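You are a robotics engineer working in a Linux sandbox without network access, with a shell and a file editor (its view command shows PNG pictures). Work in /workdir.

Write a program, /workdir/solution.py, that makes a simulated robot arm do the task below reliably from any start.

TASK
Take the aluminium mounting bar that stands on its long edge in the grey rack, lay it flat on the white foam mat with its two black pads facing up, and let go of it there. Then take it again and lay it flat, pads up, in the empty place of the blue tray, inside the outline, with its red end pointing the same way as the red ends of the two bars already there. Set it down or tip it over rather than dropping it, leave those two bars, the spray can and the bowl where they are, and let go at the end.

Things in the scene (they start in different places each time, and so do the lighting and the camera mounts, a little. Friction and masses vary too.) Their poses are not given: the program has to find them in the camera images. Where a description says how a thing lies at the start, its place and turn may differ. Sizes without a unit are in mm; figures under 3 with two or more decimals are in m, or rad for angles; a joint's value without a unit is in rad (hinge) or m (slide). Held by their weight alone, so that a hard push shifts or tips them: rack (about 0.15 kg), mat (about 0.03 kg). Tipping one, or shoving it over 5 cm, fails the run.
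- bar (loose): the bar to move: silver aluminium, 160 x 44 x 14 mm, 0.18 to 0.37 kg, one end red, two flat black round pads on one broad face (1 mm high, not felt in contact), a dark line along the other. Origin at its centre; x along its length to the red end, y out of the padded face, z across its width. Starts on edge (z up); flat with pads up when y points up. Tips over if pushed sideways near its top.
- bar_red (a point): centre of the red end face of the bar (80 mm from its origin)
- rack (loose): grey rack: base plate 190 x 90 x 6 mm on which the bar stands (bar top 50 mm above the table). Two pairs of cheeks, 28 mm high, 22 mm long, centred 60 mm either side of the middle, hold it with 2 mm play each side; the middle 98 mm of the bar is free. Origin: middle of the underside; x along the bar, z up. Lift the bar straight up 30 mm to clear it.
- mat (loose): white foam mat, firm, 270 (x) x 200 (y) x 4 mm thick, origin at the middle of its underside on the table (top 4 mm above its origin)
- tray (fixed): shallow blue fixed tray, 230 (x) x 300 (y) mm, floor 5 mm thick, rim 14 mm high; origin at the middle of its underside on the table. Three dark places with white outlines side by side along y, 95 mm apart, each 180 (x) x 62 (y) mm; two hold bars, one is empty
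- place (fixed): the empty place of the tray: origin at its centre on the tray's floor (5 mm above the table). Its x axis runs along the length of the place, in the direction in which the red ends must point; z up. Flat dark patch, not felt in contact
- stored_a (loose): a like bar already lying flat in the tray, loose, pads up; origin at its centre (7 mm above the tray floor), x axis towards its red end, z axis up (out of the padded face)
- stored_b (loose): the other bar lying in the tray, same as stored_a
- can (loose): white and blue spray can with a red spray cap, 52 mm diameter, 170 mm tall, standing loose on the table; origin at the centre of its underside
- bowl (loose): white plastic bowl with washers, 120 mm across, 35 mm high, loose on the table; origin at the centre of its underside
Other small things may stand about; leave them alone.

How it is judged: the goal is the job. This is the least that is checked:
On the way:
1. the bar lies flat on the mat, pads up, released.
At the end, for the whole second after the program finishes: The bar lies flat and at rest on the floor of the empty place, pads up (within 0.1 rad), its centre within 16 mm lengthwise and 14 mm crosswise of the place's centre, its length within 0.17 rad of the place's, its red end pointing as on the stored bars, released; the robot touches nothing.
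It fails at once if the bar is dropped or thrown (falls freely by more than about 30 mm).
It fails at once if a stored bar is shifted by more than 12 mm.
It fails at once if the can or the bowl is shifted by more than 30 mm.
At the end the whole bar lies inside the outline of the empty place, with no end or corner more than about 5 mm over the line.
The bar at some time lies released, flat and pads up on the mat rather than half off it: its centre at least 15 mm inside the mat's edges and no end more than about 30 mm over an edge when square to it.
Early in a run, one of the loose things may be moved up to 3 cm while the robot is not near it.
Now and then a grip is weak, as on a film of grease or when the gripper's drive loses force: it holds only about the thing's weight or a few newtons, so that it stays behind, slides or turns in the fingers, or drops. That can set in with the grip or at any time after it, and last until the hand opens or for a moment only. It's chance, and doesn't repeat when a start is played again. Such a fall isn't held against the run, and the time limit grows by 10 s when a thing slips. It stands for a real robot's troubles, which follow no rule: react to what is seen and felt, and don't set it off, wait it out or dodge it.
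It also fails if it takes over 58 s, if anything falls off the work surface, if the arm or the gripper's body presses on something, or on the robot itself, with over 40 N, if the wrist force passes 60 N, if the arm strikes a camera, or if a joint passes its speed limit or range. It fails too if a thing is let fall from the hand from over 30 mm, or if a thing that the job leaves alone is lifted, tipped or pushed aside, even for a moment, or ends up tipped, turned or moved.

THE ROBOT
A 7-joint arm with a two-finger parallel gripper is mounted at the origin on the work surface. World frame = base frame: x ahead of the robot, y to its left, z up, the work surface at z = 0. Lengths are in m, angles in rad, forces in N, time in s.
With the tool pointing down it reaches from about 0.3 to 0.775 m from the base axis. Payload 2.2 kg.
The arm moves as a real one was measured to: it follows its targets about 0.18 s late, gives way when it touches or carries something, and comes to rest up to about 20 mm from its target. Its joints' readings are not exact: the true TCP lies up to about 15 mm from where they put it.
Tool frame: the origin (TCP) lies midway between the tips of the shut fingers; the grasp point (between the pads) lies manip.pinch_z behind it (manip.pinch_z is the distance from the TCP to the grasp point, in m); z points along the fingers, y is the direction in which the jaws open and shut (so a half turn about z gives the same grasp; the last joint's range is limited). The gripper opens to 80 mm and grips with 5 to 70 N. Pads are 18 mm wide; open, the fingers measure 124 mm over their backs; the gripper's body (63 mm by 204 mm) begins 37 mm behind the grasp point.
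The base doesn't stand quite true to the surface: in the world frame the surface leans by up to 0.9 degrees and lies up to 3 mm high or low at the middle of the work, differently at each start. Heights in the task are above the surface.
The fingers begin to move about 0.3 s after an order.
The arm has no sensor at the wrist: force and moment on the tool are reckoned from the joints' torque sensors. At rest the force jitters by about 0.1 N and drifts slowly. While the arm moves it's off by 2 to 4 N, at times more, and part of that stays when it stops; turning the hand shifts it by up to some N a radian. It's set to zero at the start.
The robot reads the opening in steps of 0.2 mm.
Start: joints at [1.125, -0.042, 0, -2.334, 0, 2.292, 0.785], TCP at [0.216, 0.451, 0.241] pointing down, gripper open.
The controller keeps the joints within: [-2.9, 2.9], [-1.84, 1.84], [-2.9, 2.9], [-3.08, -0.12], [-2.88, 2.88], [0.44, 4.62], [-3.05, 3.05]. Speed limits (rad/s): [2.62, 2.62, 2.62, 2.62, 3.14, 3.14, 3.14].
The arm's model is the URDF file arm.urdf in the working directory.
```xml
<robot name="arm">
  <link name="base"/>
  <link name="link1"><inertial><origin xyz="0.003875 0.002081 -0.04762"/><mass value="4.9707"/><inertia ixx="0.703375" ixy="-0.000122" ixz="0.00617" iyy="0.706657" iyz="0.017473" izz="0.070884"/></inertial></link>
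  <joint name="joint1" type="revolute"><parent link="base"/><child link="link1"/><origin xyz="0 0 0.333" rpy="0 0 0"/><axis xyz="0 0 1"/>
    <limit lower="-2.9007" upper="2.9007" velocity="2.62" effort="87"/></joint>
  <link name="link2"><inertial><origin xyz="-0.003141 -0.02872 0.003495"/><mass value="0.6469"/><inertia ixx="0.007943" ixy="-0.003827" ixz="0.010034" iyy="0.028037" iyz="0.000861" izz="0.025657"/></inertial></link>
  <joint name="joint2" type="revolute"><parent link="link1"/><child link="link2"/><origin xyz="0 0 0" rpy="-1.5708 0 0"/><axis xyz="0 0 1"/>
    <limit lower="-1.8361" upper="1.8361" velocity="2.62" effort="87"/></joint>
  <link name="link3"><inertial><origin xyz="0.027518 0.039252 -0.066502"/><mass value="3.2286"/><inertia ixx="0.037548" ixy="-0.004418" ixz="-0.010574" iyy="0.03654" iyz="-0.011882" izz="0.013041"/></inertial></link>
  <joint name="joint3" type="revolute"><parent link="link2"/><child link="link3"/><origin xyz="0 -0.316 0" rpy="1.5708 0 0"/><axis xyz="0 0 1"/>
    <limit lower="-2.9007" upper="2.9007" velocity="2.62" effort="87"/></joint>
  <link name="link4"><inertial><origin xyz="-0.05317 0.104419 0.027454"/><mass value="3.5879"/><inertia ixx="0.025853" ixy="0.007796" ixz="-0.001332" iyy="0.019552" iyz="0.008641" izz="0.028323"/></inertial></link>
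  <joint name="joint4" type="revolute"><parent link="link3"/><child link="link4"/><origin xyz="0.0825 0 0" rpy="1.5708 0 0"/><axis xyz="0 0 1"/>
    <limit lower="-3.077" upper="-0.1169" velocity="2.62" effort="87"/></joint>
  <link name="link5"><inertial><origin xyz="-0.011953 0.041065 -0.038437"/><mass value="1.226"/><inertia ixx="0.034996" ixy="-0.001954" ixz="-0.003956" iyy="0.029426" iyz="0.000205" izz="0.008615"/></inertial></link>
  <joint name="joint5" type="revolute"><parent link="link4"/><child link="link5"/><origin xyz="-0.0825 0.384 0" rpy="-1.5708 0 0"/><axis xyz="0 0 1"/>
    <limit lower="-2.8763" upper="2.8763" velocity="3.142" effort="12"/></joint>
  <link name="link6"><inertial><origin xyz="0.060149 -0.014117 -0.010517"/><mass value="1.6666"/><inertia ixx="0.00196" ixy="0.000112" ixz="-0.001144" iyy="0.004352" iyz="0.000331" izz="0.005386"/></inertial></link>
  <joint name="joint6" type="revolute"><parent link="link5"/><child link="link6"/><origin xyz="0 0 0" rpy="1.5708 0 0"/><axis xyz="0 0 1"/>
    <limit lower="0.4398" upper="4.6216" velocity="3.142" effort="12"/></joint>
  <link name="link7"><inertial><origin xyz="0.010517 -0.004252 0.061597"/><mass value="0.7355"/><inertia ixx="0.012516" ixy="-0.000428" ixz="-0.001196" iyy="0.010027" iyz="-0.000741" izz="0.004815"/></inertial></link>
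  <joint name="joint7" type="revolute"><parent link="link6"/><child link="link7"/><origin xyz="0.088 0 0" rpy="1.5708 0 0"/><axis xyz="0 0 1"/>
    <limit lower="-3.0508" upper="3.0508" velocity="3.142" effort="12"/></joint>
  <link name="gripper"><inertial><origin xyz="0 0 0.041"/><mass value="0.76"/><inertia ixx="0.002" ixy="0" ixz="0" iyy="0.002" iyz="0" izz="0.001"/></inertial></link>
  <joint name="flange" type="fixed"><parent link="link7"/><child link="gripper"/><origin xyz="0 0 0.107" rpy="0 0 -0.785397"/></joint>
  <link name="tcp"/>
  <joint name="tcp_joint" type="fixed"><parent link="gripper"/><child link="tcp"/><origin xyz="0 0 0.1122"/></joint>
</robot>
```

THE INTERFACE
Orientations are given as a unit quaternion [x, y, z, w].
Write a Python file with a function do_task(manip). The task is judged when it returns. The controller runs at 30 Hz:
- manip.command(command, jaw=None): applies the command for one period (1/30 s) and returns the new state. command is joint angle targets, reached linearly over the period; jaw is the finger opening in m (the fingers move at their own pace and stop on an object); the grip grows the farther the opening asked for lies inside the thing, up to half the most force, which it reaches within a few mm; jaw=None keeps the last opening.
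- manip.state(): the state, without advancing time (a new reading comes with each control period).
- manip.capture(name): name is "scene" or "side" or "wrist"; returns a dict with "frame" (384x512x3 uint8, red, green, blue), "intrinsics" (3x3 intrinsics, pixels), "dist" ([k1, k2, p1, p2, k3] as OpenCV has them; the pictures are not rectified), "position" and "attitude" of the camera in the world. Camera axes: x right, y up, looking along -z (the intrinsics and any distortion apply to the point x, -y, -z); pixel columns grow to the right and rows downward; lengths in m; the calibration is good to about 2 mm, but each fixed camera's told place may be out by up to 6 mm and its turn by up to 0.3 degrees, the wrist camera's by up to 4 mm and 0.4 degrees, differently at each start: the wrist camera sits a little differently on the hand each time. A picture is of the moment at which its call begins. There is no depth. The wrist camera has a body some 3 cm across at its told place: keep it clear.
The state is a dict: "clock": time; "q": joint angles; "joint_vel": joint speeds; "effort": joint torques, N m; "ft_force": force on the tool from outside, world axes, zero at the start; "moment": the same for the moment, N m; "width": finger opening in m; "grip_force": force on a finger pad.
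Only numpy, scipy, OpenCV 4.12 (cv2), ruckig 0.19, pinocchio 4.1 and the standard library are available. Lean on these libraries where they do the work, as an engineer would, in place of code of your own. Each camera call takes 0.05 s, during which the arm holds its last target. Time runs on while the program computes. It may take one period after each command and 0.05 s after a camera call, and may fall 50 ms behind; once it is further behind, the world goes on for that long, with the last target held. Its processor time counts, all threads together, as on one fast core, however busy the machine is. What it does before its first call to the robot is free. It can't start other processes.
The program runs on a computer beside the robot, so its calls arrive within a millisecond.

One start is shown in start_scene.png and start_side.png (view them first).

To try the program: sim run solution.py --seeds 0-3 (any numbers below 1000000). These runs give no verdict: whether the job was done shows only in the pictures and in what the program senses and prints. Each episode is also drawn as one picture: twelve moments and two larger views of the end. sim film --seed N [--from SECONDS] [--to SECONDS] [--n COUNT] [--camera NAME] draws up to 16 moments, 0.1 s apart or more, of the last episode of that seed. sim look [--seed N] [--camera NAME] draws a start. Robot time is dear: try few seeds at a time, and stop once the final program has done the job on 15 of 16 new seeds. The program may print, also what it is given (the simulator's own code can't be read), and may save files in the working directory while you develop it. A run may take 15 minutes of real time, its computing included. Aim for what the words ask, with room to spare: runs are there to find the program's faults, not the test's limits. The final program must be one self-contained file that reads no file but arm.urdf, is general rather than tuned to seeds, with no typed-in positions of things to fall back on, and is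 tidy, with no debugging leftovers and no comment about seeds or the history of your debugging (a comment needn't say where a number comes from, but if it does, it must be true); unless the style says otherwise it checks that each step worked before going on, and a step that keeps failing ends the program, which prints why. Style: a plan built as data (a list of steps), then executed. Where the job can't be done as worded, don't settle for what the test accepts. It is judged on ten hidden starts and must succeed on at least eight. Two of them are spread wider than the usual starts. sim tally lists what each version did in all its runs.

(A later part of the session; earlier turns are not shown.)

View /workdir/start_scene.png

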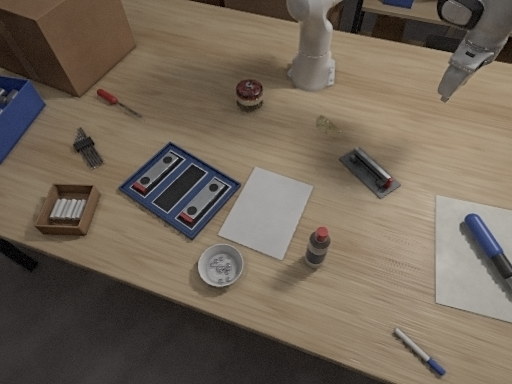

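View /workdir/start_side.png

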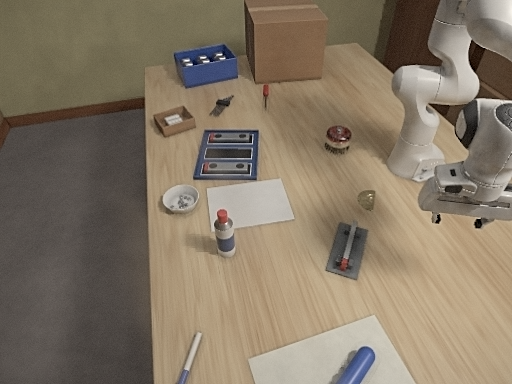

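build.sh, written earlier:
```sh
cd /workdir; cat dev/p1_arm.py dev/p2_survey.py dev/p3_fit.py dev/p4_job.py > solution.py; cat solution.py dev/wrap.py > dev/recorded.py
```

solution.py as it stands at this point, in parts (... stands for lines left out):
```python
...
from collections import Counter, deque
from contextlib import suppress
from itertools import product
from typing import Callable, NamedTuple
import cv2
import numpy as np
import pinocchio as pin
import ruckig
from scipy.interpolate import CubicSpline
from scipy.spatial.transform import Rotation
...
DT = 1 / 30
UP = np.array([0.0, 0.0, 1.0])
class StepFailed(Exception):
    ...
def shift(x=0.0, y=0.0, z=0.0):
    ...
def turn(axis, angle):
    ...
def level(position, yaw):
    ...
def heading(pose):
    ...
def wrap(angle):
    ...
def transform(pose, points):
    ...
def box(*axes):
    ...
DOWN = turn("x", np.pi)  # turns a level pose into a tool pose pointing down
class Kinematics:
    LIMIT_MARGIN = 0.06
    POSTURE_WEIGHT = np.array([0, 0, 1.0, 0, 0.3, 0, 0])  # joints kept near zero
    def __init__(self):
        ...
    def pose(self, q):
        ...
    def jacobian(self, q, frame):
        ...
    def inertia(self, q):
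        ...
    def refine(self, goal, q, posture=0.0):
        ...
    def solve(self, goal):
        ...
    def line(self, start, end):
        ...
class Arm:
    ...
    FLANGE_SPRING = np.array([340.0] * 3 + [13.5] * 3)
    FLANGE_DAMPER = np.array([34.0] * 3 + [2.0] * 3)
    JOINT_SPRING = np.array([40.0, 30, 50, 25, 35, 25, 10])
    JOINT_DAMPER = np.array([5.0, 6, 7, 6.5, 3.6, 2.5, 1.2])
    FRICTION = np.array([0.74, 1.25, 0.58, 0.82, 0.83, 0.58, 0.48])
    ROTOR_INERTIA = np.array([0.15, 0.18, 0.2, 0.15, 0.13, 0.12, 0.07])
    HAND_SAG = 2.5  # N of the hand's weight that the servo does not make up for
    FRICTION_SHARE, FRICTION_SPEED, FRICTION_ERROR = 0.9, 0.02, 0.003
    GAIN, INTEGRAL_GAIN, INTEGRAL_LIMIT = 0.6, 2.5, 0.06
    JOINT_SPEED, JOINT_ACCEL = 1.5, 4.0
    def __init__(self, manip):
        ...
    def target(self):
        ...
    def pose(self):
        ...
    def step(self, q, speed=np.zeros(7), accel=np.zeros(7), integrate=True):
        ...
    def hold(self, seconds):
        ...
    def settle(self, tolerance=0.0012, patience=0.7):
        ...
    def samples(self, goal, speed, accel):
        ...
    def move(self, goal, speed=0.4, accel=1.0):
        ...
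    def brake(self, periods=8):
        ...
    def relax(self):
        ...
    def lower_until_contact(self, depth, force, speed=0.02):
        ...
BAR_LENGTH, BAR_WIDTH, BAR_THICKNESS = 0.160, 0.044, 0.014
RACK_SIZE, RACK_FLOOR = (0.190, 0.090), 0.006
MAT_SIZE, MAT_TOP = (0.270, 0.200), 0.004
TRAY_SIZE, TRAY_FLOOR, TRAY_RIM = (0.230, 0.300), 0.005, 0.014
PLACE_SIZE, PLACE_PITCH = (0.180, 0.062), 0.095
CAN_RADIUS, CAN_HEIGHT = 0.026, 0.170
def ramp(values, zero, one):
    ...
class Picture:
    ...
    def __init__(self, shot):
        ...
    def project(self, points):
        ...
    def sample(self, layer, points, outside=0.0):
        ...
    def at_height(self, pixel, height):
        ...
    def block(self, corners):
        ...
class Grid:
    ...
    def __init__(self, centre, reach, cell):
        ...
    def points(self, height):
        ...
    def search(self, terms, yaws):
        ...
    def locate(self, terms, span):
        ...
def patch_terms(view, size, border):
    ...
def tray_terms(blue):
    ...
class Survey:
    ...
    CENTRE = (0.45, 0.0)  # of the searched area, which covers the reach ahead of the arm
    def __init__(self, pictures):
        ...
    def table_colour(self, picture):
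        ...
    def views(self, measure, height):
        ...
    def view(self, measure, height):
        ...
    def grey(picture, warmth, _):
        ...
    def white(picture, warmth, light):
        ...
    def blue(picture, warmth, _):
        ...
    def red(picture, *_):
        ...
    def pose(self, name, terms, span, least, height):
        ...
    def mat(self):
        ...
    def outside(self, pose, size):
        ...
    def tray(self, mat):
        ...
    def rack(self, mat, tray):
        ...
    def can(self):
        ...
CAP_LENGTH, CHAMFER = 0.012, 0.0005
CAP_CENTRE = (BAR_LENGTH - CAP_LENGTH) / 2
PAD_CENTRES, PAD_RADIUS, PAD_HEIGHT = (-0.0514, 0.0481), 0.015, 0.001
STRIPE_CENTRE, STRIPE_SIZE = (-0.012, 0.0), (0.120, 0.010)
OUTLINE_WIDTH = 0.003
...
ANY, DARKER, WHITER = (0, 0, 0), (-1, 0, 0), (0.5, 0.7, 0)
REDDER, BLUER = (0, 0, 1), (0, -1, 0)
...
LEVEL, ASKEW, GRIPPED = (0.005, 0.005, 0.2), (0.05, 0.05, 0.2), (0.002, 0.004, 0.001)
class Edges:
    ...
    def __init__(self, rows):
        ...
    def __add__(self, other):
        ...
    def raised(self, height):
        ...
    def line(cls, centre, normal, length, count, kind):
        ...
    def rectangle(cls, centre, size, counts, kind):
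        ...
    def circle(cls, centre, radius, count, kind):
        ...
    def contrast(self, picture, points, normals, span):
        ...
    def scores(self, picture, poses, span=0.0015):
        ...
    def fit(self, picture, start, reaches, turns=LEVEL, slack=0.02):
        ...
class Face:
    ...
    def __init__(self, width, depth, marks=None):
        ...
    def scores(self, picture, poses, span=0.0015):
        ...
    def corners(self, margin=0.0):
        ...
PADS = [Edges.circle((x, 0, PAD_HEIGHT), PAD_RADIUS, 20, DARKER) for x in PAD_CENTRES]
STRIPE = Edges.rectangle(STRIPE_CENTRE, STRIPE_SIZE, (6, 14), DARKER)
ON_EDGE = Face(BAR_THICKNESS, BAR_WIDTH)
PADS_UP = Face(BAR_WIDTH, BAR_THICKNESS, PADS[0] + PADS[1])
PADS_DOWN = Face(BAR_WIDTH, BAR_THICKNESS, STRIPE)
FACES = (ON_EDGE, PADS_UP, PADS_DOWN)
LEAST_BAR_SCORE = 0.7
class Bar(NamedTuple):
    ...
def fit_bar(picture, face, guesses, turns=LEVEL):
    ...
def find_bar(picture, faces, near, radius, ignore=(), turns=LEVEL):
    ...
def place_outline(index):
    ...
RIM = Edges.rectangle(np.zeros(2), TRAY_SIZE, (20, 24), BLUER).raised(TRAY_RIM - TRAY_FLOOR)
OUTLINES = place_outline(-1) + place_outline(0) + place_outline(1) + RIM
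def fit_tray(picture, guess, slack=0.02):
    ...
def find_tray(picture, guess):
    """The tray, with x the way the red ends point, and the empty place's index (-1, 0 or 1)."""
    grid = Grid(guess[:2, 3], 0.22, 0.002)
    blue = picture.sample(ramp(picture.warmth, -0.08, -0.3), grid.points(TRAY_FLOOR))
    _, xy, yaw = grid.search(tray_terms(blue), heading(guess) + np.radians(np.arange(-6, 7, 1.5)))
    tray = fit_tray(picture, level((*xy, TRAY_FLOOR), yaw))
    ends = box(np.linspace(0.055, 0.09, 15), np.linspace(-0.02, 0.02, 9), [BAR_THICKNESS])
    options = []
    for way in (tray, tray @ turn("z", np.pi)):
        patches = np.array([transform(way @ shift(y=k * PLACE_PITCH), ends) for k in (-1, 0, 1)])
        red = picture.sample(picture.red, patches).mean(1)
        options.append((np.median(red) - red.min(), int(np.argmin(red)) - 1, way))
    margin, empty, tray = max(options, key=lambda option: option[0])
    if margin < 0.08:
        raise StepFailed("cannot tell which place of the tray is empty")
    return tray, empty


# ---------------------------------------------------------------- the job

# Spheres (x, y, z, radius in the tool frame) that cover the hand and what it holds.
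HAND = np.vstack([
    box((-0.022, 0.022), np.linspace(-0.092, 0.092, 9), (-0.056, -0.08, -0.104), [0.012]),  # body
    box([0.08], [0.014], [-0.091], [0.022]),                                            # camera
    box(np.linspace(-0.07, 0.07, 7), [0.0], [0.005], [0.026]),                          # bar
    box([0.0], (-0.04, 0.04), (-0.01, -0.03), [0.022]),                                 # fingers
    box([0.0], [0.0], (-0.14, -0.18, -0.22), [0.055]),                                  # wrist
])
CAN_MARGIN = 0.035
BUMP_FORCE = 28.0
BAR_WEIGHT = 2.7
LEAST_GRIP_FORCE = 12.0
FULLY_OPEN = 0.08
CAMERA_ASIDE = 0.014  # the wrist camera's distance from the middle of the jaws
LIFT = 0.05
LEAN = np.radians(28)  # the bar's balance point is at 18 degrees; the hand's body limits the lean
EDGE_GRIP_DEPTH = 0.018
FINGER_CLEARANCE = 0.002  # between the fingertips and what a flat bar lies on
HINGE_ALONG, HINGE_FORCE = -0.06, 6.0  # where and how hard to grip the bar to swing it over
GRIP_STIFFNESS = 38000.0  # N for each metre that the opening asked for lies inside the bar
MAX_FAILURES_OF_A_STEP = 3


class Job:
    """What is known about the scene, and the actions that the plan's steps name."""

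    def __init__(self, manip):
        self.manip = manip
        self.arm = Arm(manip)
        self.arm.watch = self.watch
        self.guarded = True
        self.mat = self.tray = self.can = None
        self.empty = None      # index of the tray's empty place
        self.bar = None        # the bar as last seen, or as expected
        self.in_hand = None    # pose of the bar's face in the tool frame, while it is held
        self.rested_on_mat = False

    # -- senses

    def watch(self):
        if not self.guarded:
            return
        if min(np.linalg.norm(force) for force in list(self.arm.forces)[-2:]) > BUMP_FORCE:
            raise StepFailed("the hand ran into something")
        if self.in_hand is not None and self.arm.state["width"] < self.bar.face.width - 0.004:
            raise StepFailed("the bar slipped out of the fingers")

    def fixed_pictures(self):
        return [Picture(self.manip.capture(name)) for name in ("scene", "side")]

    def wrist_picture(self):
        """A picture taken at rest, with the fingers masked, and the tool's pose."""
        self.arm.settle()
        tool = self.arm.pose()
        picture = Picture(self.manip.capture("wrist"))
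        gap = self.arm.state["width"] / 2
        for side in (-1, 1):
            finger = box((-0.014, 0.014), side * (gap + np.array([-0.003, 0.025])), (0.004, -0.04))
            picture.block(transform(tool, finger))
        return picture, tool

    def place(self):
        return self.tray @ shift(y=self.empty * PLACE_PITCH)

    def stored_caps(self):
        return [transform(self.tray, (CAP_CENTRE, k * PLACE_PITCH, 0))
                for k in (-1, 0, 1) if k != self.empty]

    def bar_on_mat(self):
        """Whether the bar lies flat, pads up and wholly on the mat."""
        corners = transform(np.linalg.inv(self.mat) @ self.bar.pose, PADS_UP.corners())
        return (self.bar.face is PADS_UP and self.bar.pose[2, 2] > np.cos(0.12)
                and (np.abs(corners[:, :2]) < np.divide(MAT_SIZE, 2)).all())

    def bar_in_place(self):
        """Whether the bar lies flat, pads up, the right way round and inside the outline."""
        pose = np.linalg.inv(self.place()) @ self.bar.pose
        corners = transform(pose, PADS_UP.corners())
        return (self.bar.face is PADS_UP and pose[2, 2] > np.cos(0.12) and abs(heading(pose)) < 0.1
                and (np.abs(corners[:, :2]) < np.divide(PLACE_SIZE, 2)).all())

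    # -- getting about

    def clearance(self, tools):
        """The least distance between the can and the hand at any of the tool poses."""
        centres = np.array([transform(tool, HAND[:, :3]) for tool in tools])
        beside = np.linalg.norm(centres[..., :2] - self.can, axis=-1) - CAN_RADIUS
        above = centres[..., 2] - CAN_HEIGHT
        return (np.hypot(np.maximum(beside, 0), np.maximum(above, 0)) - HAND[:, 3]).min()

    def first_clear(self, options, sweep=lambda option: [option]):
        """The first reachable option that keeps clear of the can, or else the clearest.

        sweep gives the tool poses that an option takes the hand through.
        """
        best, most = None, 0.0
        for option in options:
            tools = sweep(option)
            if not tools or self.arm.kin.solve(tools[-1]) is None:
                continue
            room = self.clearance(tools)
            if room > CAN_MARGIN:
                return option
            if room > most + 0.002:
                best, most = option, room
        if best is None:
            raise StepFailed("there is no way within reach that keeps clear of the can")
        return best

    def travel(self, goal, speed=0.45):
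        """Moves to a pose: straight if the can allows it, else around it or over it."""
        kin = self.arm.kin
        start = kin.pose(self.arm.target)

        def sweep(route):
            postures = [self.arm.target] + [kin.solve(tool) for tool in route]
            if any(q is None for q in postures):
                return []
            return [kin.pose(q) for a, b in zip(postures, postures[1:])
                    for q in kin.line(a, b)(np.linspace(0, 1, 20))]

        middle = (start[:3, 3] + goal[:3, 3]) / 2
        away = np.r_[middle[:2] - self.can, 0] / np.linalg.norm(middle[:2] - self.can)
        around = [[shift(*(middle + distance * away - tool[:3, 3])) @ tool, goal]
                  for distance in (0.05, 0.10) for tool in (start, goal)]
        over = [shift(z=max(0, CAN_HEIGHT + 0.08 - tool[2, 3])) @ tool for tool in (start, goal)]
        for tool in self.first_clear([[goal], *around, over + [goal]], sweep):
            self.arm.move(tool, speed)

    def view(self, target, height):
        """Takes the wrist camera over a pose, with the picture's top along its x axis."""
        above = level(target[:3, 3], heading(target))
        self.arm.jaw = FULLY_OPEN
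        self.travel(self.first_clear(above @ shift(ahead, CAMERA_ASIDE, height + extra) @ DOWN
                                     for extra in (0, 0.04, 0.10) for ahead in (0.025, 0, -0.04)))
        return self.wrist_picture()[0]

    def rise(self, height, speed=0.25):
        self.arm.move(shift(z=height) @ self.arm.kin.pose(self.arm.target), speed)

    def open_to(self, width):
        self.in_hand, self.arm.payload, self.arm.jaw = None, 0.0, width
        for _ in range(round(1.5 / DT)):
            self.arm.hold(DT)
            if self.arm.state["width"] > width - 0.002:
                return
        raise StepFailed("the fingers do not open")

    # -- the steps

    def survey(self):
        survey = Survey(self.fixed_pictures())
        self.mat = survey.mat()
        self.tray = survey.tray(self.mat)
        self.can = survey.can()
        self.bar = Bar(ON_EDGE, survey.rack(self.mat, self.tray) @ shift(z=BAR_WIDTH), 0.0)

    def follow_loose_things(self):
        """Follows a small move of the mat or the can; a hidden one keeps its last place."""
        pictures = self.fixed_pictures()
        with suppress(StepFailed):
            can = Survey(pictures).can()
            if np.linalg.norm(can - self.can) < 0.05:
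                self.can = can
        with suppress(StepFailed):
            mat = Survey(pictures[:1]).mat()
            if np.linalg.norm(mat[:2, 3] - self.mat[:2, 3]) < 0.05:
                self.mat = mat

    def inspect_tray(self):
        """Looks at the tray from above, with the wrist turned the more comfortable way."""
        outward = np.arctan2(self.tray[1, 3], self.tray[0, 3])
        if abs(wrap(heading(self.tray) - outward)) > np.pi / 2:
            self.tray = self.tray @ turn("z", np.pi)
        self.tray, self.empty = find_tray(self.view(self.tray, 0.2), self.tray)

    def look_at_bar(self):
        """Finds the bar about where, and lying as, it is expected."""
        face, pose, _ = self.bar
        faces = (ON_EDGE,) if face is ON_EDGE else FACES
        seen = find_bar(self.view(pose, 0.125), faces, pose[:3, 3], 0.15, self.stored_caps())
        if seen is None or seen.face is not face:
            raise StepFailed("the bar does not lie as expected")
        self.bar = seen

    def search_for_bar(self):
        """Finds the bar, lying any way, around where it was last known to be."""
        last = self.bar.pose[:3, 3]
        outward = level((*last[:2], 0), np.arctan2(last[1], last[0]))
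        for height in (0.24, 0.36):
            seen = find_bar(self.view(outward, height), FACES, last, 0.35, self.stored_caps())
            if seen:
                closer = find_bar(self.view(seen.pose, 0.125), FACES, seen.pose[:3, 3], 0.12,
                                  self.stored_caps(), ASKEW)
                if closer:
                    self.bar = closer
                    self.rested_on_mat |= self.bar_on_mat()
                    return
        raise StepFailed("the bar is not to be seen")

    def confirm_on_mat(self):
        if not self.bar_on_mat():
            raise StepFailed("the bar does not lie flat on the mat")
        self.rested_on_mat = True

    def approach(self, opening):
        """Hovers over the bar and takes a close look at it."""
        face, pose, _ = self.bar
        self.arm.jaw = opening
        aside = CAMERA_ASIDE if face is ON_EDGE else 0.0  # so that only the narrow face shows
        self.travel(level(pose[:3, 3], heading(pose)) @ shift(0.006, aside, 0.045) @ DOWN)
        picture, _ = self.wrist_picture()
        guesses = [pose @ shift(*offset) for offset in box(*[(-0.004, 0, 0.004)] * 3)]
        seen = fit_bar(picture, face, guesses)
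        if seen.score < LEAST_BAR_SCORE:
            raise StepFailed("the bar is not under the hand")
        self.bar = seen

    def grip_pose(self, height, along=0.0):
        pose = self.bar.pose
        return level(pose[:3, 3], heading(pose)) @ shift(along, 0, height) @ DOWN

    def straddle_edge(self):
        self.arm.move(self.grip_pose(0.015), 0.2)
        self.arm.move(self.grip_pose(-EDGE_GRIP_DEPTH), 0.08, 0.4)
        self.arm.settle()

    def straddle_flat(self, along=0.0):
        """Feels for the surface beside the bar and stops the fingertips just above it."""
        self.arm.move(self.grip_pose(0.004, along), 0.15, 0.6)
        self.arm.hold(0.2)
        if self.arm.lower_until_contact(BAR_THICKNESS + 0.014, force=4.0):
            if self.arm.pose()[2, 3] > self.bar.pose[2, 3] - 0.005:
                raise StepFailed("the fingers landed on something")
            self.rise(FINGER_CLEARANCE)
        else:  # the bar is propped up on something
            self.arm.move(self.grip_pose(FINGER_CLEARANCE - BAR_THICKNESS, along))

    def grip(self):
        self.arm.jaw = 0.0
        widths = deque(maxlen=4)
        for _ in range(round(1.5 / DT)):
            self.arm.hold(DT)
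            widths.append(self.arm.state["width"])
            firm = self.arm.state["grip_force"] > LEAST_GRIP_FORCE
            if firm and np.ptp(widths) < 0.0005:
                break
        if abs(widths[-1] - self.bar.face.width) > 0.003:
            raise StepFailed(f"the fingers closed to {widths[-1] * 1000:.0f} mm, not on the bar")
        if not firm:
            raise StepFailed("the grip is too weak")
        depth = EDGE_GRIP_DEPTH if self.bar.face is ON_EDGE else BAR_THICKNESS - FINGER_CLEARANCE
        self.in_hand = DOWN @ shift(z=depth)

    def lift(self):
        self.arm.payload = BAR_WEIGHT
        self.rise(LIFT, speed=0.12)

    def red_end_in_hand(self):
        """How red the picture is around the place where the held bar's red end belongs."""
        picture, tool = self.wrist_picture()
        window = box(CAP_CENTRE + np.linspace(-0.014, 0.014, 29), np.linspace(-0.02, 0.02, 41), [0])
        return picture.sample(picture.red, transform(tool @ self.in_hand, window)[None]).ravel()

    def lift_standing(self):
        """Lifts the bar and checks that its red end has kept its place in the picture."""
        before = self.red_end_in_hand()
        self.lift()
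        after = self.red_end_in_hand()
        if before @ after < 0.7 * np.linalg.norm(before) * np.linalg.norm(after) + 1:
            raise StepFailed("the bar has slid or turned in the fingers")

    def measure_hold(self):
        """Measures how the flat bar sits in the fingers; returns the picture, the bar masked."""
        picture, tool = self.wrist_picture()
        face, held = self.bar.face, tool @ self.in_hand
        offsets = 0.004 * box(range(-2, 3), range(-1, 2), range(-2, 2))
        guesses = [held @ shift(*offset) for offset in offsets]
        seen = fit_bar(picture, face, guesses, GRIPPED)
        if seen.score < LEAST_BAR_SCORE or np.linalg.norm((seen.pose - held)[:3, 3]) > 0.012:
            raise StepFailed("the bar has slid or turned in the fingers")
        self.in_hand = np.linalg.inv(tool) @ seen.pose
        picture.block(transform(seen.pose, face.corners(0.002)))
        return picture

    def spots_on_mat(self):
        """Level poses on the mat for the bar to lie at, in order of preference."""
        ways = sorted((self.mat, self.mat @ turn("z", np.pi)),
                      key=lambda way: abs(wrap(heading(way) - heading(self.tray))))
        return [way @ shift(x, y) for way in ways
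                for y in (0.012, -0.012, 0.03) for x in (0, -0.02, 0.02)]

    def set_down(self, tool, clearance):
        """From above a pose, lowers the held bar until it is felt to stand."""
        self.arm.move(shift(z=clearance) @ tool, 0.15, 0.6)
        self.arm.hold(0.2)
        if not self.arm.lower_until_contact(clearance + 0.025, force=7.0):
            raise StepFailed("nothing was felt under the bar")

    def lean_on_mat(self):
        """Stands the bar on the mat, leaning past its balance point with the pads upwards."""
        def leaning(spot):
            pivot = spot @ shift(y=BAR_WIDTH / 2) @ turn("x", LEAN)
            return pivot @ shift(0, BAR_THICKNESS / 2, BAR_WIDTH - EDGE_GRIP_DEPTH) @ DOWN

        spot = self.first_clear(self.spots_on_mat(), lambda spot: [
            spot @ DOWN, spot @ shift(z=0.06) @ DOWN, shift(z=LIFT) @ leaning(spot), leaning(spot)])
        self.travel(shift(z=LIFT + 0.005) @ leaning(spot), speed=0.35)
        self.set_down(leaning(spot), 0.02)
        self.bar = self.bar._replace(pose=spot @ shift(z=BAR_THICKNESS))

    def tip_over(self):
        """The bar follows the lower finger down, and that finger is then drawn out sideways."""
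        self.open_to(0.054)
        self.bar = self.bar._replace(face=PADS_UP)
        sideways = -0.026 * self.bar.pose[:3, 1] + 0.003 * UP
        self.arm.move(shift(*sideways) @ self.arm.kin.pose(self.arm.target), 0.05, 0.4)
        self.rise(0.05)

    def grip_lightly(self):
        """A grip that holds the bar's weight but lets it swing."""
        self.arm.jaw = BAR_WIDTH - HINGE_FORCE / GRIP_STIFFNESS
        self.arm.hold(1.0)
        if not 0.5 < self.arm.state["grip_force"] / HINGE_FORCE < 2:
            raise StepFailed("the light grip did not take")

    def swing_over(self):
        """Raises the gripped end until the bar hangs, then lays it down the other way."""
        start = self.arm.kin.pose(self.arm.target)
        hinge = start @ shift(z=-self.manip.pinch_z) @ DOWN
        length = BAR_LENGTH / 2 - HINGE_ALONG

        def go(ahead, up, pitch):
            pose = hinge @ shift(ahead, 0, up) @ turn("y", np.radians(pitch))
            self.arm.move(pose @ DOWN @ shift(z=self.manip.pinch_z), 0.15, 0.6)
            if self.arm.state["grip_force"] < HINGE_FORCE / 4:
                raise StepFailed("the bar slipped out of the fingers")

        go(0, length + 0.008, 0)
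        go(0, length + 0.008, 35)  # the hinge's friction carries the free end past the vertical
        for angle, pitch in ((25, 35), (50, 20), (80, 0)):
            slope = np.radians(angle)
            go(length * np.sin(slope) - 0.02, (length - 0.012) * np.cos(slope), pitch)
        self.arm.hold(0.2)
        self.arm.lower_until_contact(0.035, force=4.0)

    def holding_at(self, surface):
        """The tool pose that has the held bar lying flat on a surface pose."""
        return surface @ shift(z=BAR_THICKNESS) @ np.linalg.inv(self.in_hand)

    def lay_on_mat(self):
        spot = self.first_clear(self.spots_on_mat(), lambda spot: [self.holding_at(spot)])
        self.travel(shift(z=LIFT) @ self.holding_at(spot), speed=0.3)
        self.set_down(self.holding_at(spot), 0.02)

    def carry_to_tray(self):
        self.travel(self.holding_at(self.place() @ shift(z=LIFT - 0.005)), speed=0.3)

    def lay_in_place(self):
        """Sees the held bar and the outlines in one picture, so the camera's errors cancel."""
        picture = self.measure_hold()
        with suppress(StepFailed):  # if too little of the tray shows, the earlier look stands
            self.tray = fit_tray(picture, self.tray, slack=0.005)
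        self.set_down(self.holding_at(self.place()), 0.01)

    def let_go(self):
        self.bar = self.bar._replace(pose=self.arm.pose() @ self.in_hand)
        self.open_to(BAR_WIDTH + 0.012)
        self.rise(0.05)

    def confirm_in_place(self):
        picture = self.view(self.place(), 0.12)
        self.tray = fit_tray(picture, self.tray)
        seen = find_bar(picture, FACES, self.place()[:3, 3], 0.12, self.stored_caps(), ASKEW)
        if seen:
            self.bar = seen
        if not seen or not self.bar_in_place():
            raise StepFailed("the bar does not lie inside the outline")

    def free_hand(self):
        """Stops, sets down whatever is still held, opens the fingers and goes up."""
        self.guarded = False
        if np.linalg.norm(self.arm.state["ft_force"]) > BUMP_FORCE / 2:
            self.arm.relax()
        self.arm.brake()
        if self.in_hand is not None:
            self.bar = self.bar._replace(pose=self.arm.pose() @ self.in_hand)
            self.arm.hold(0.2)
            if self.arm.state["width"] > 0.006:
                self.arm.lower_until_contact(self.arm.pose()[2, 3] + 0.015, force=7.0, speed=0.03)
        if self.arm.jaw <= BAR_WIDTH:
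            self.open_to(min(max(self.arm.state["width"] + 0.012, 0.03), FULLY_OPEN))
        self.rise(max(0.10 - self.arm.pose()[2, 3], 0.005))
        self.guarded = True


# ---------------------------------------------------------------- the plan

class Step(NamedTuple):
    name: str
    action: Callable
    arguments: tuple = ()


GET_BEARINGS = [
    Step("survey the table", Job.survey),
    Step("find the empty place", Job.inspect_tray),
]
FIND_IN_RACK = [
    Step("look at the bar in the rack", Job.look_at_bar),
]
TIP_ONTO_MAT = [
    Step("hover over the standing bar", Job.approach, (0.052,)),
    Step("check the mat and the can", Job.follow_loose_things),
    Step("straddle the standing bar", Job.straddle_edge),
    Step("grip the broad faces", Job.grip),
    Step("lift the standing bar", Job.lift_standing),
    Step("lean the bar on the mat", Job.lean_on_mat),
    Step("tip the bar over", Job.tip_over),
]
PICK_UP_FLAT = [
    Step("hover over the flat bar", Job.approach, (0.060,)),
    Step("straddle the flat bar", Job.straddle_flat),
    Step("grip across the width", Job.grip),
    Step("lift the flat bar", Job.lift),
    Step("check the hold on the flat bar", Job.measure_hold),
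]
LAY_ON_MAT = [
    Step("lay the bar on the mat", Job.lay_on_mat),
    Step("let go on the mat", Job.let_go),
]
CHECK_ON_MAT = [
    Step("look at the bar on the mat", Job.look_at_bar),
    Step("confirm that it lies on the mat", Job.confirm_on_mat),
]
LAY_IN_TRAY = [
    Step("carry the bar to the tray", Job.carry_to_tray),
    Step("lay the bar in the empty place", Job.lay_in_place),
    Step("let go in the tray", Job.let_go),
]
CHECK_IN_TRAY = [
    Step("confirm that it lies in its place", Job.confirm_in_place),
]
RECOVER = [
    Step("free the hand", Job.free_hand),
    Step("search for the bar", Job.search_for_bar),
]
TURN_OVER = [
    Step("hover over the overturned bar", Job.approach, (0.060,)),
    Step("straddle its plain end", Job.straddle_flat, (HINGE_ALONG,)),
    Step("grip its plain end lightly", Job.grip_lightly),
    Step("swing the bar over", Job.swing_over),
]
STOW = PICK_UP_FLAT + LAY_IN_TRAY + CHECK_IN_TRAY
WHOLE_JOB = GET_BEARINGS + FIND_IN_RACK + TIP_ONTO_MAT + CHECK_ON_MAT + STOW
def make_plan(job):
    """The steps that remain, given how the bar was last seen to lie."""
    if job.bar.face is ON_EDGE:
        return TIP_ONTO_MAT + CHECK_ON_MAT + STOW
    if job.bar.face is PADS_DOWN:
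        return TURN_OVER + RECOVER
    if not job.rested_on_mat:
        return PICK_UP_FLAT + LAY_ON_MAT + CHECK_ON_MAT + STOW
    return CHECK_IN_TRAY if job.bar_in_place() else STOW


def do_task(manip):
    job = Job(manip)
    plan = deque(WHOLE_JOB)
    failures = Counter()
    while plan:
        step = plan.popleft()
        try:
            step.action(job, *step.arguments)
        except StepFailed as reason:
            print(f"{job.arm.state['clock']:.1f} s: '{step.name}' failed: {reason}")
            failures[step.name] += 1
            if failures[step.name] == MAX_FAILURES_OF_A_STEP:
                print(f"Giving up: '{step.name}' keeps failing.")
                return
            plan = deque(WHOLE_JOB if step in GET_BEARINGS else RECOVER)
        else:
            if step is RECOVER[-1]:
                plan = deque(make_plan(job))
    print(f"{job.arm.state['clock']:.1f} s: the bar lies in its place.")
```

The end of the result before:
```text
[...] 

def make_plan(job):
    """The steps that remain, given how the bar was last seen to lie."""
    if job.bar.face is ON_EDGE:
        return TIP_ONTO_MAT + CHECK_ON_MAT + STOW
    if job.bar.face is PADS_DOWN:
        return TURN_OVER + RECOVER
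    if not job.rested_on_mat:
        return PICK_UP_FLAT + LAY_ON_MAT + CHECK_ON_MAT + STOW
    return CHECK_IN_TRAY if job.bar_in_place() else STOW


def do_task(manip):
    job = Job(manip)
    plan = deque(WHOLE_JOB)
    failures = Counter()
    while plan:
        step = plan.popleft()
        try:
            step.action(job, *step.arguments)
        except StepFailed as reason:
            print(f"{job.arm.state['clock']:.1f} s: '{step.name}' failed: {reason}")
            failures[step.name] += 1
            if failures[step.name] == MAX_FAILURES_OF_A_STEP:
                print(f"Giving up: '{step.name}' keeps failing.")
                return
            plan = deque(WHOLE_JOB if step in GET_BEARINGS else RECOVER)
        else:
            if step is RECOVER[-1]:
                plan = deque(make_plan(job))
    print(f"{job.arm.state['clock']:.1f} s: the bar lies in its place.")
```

```bash
cd /workdir; python3 - <<'E'
s=open('dev/p4_job.py').read()
s=s.replace("    arguments: tuple = ()\n","    arguments: tuple = ()\n    replan: bool = False  # what follows depends on how this step finds the bar\n")
s=s.replace('Step("search for the bar", Job.search_for_bar),','Step("search for the bar", Job.search_for_bar, replan=True),')
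s=s.replace('''    Step("swing the bar over", Job.swing_over),
''','''    Step("swing the bar over", Job.swing_over),
    Step("let go of its plain end", Job.free_hand),
    Step("confirm that it has turned over", Job.confirm_turned_over, replan=True),
''').replace("return TURN_OVER + RECOVER","return TURN_OVER").replace("if step is RECOVER[-1]:","if step.replan:")
s=s.replace('''    def holding_at(''','''    def confirm_turned_over(self):
        self.search_for_bar()
        if self.bar.face is PADS_DOWN:
            raise StepFailed("the bar still lies pads down")

    def holding_at(''')
s=s.replace('''    print(f"{job.arm.state['clock']:.1f} s: the bar lies in its place.")''','''    along, across, _ = 1000 * transform(np.linalg.inv(job.place()), job.bar.pose[:3, 3])
    print(f"{job.arm.state['clock']:.1f} s: the bar lies in its place, "
          f"{along:+.1f} mm along and {across:+.1f} mm across from the centre.")''')
s=s.replace('''HAND = np.vstack([
    box((-0.022, 0.022), np.linspace(-0.092, 0.092, 9), (-0.056, -0.08, -0.104), [0.012]),  # body
    box([0.08], [0.014], [-0.091], [0.022]),                                            # camera
    box(np.linspace(-0.07, 0.07, 7), [0.0], [0.005], [0.026]),                          # bar
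    box([0.0], (-0.04, 0.04), (-0.01, -0.03), [0.022]),                                 # fingers
    box([0.0], [0.0], (-0.14, -0.18, -0.22), [0.055]),                                  # wrist
''','''HAND = np.vstack([
    box((-0.022, 0.022), np.linspace(-0.092, 0.092, 9), (-0.056, -0.08, -0.104), [0.012]),  # body
    box([0.08], [0.014], [-0.091], [0.022]),  # camera
    box(np.linspace(-0.07, 0.07, 7), [0.0], [0.005], [0.026]),  # bar
    box([0.0], (-0.04, 0.04), (-0.01, -0.03), [0.022]),  # fingers
    box([0.0], [0.0], (-0.14, -0.18, -0.22), [0.055]),  # wrist
''')
open('dev/p4_job.py','w').write(s)
E
sh dev/build.sh; md5sum solution.py; sim run solution.py --seeds 100-103
cat > dev/ends.py <<'E'
import sys,glob,cv2,numpy as np,os
rows=[]
for s in sys.argv[1:]:
    im=cv2.imread(max(glob.glob(f'pics/film_*_{s}.png'),key=os.path.getmtime))
    r=np.hstack([np.vstack([im[:225,:300],im[450:675,900:]]),im[675:]]);cv2.putText(r,s,(310,40),0,1,(0,255,255),2);rows.append(r)
cv2.imwrite('m.png',np.vstack(rows))
E
python3 dev/ends.py 100 101 102 103
```

View /workdir/m.png

```text
72b62ef7ebc78223ce1f6710432949a1  solution.py
seed 100: ran (30.72 s, 0.42 s of it while the program computed)
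  peaks (forces smoothed over 0.04 s; joint_speed as a share of its limit): {'wrist_N': 7.78, 'joint_speed': 0.44}
  printed:
    29.3 s: the bar lies in its place, +0.2 mm along and -1.2 mm across from the centre.
seed 101: ran (29.8 s, 0.4 s of it while the program computed)
  peaks (forces smoothed over 0.04 s; joint_speed as a share of its limit): {'wrist_N': 8.5, 'joint_speed': 0.45}
  printed:
    28.4 s: the bar lies in its place, -2.2 mm along and -3.7 mm across from the centre.
seed 102: ran (30.43 s, 0.4 s of it while the program computed)
  peaks (forces smoothed over 0.04 s; joint_speed as a share of its limit): {'wrist_N': 7.37, 'joint_speed': 0.45}
  printed:
    29.1 s: the bar lies in its place, +2.7 mm along and -6.5 mm across from the centre.
seed 103: ran (31.17 s, 0.41 s of it while the program computed)
  peaks (forces smoothed over 0.04 s; joint_speed as a share of its limit): {'wrist_N': 6.83, 'joint_speed': 0.45}
  printed:
    29.8 s: the bar lies in its place, +1.3 mm along and -2.2 mm across from the centre.
seed 100 drawn, picture: /workdir/pics/film_26_100.png
seed 101 drawn, picture: /workdir/pics/film_26_101.png
seed 102 drawn, picture: /workdir/pics/film_26_102.png
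seed 103 drawn, picture: /workdir/pics/film_26_103.png
4 run
```

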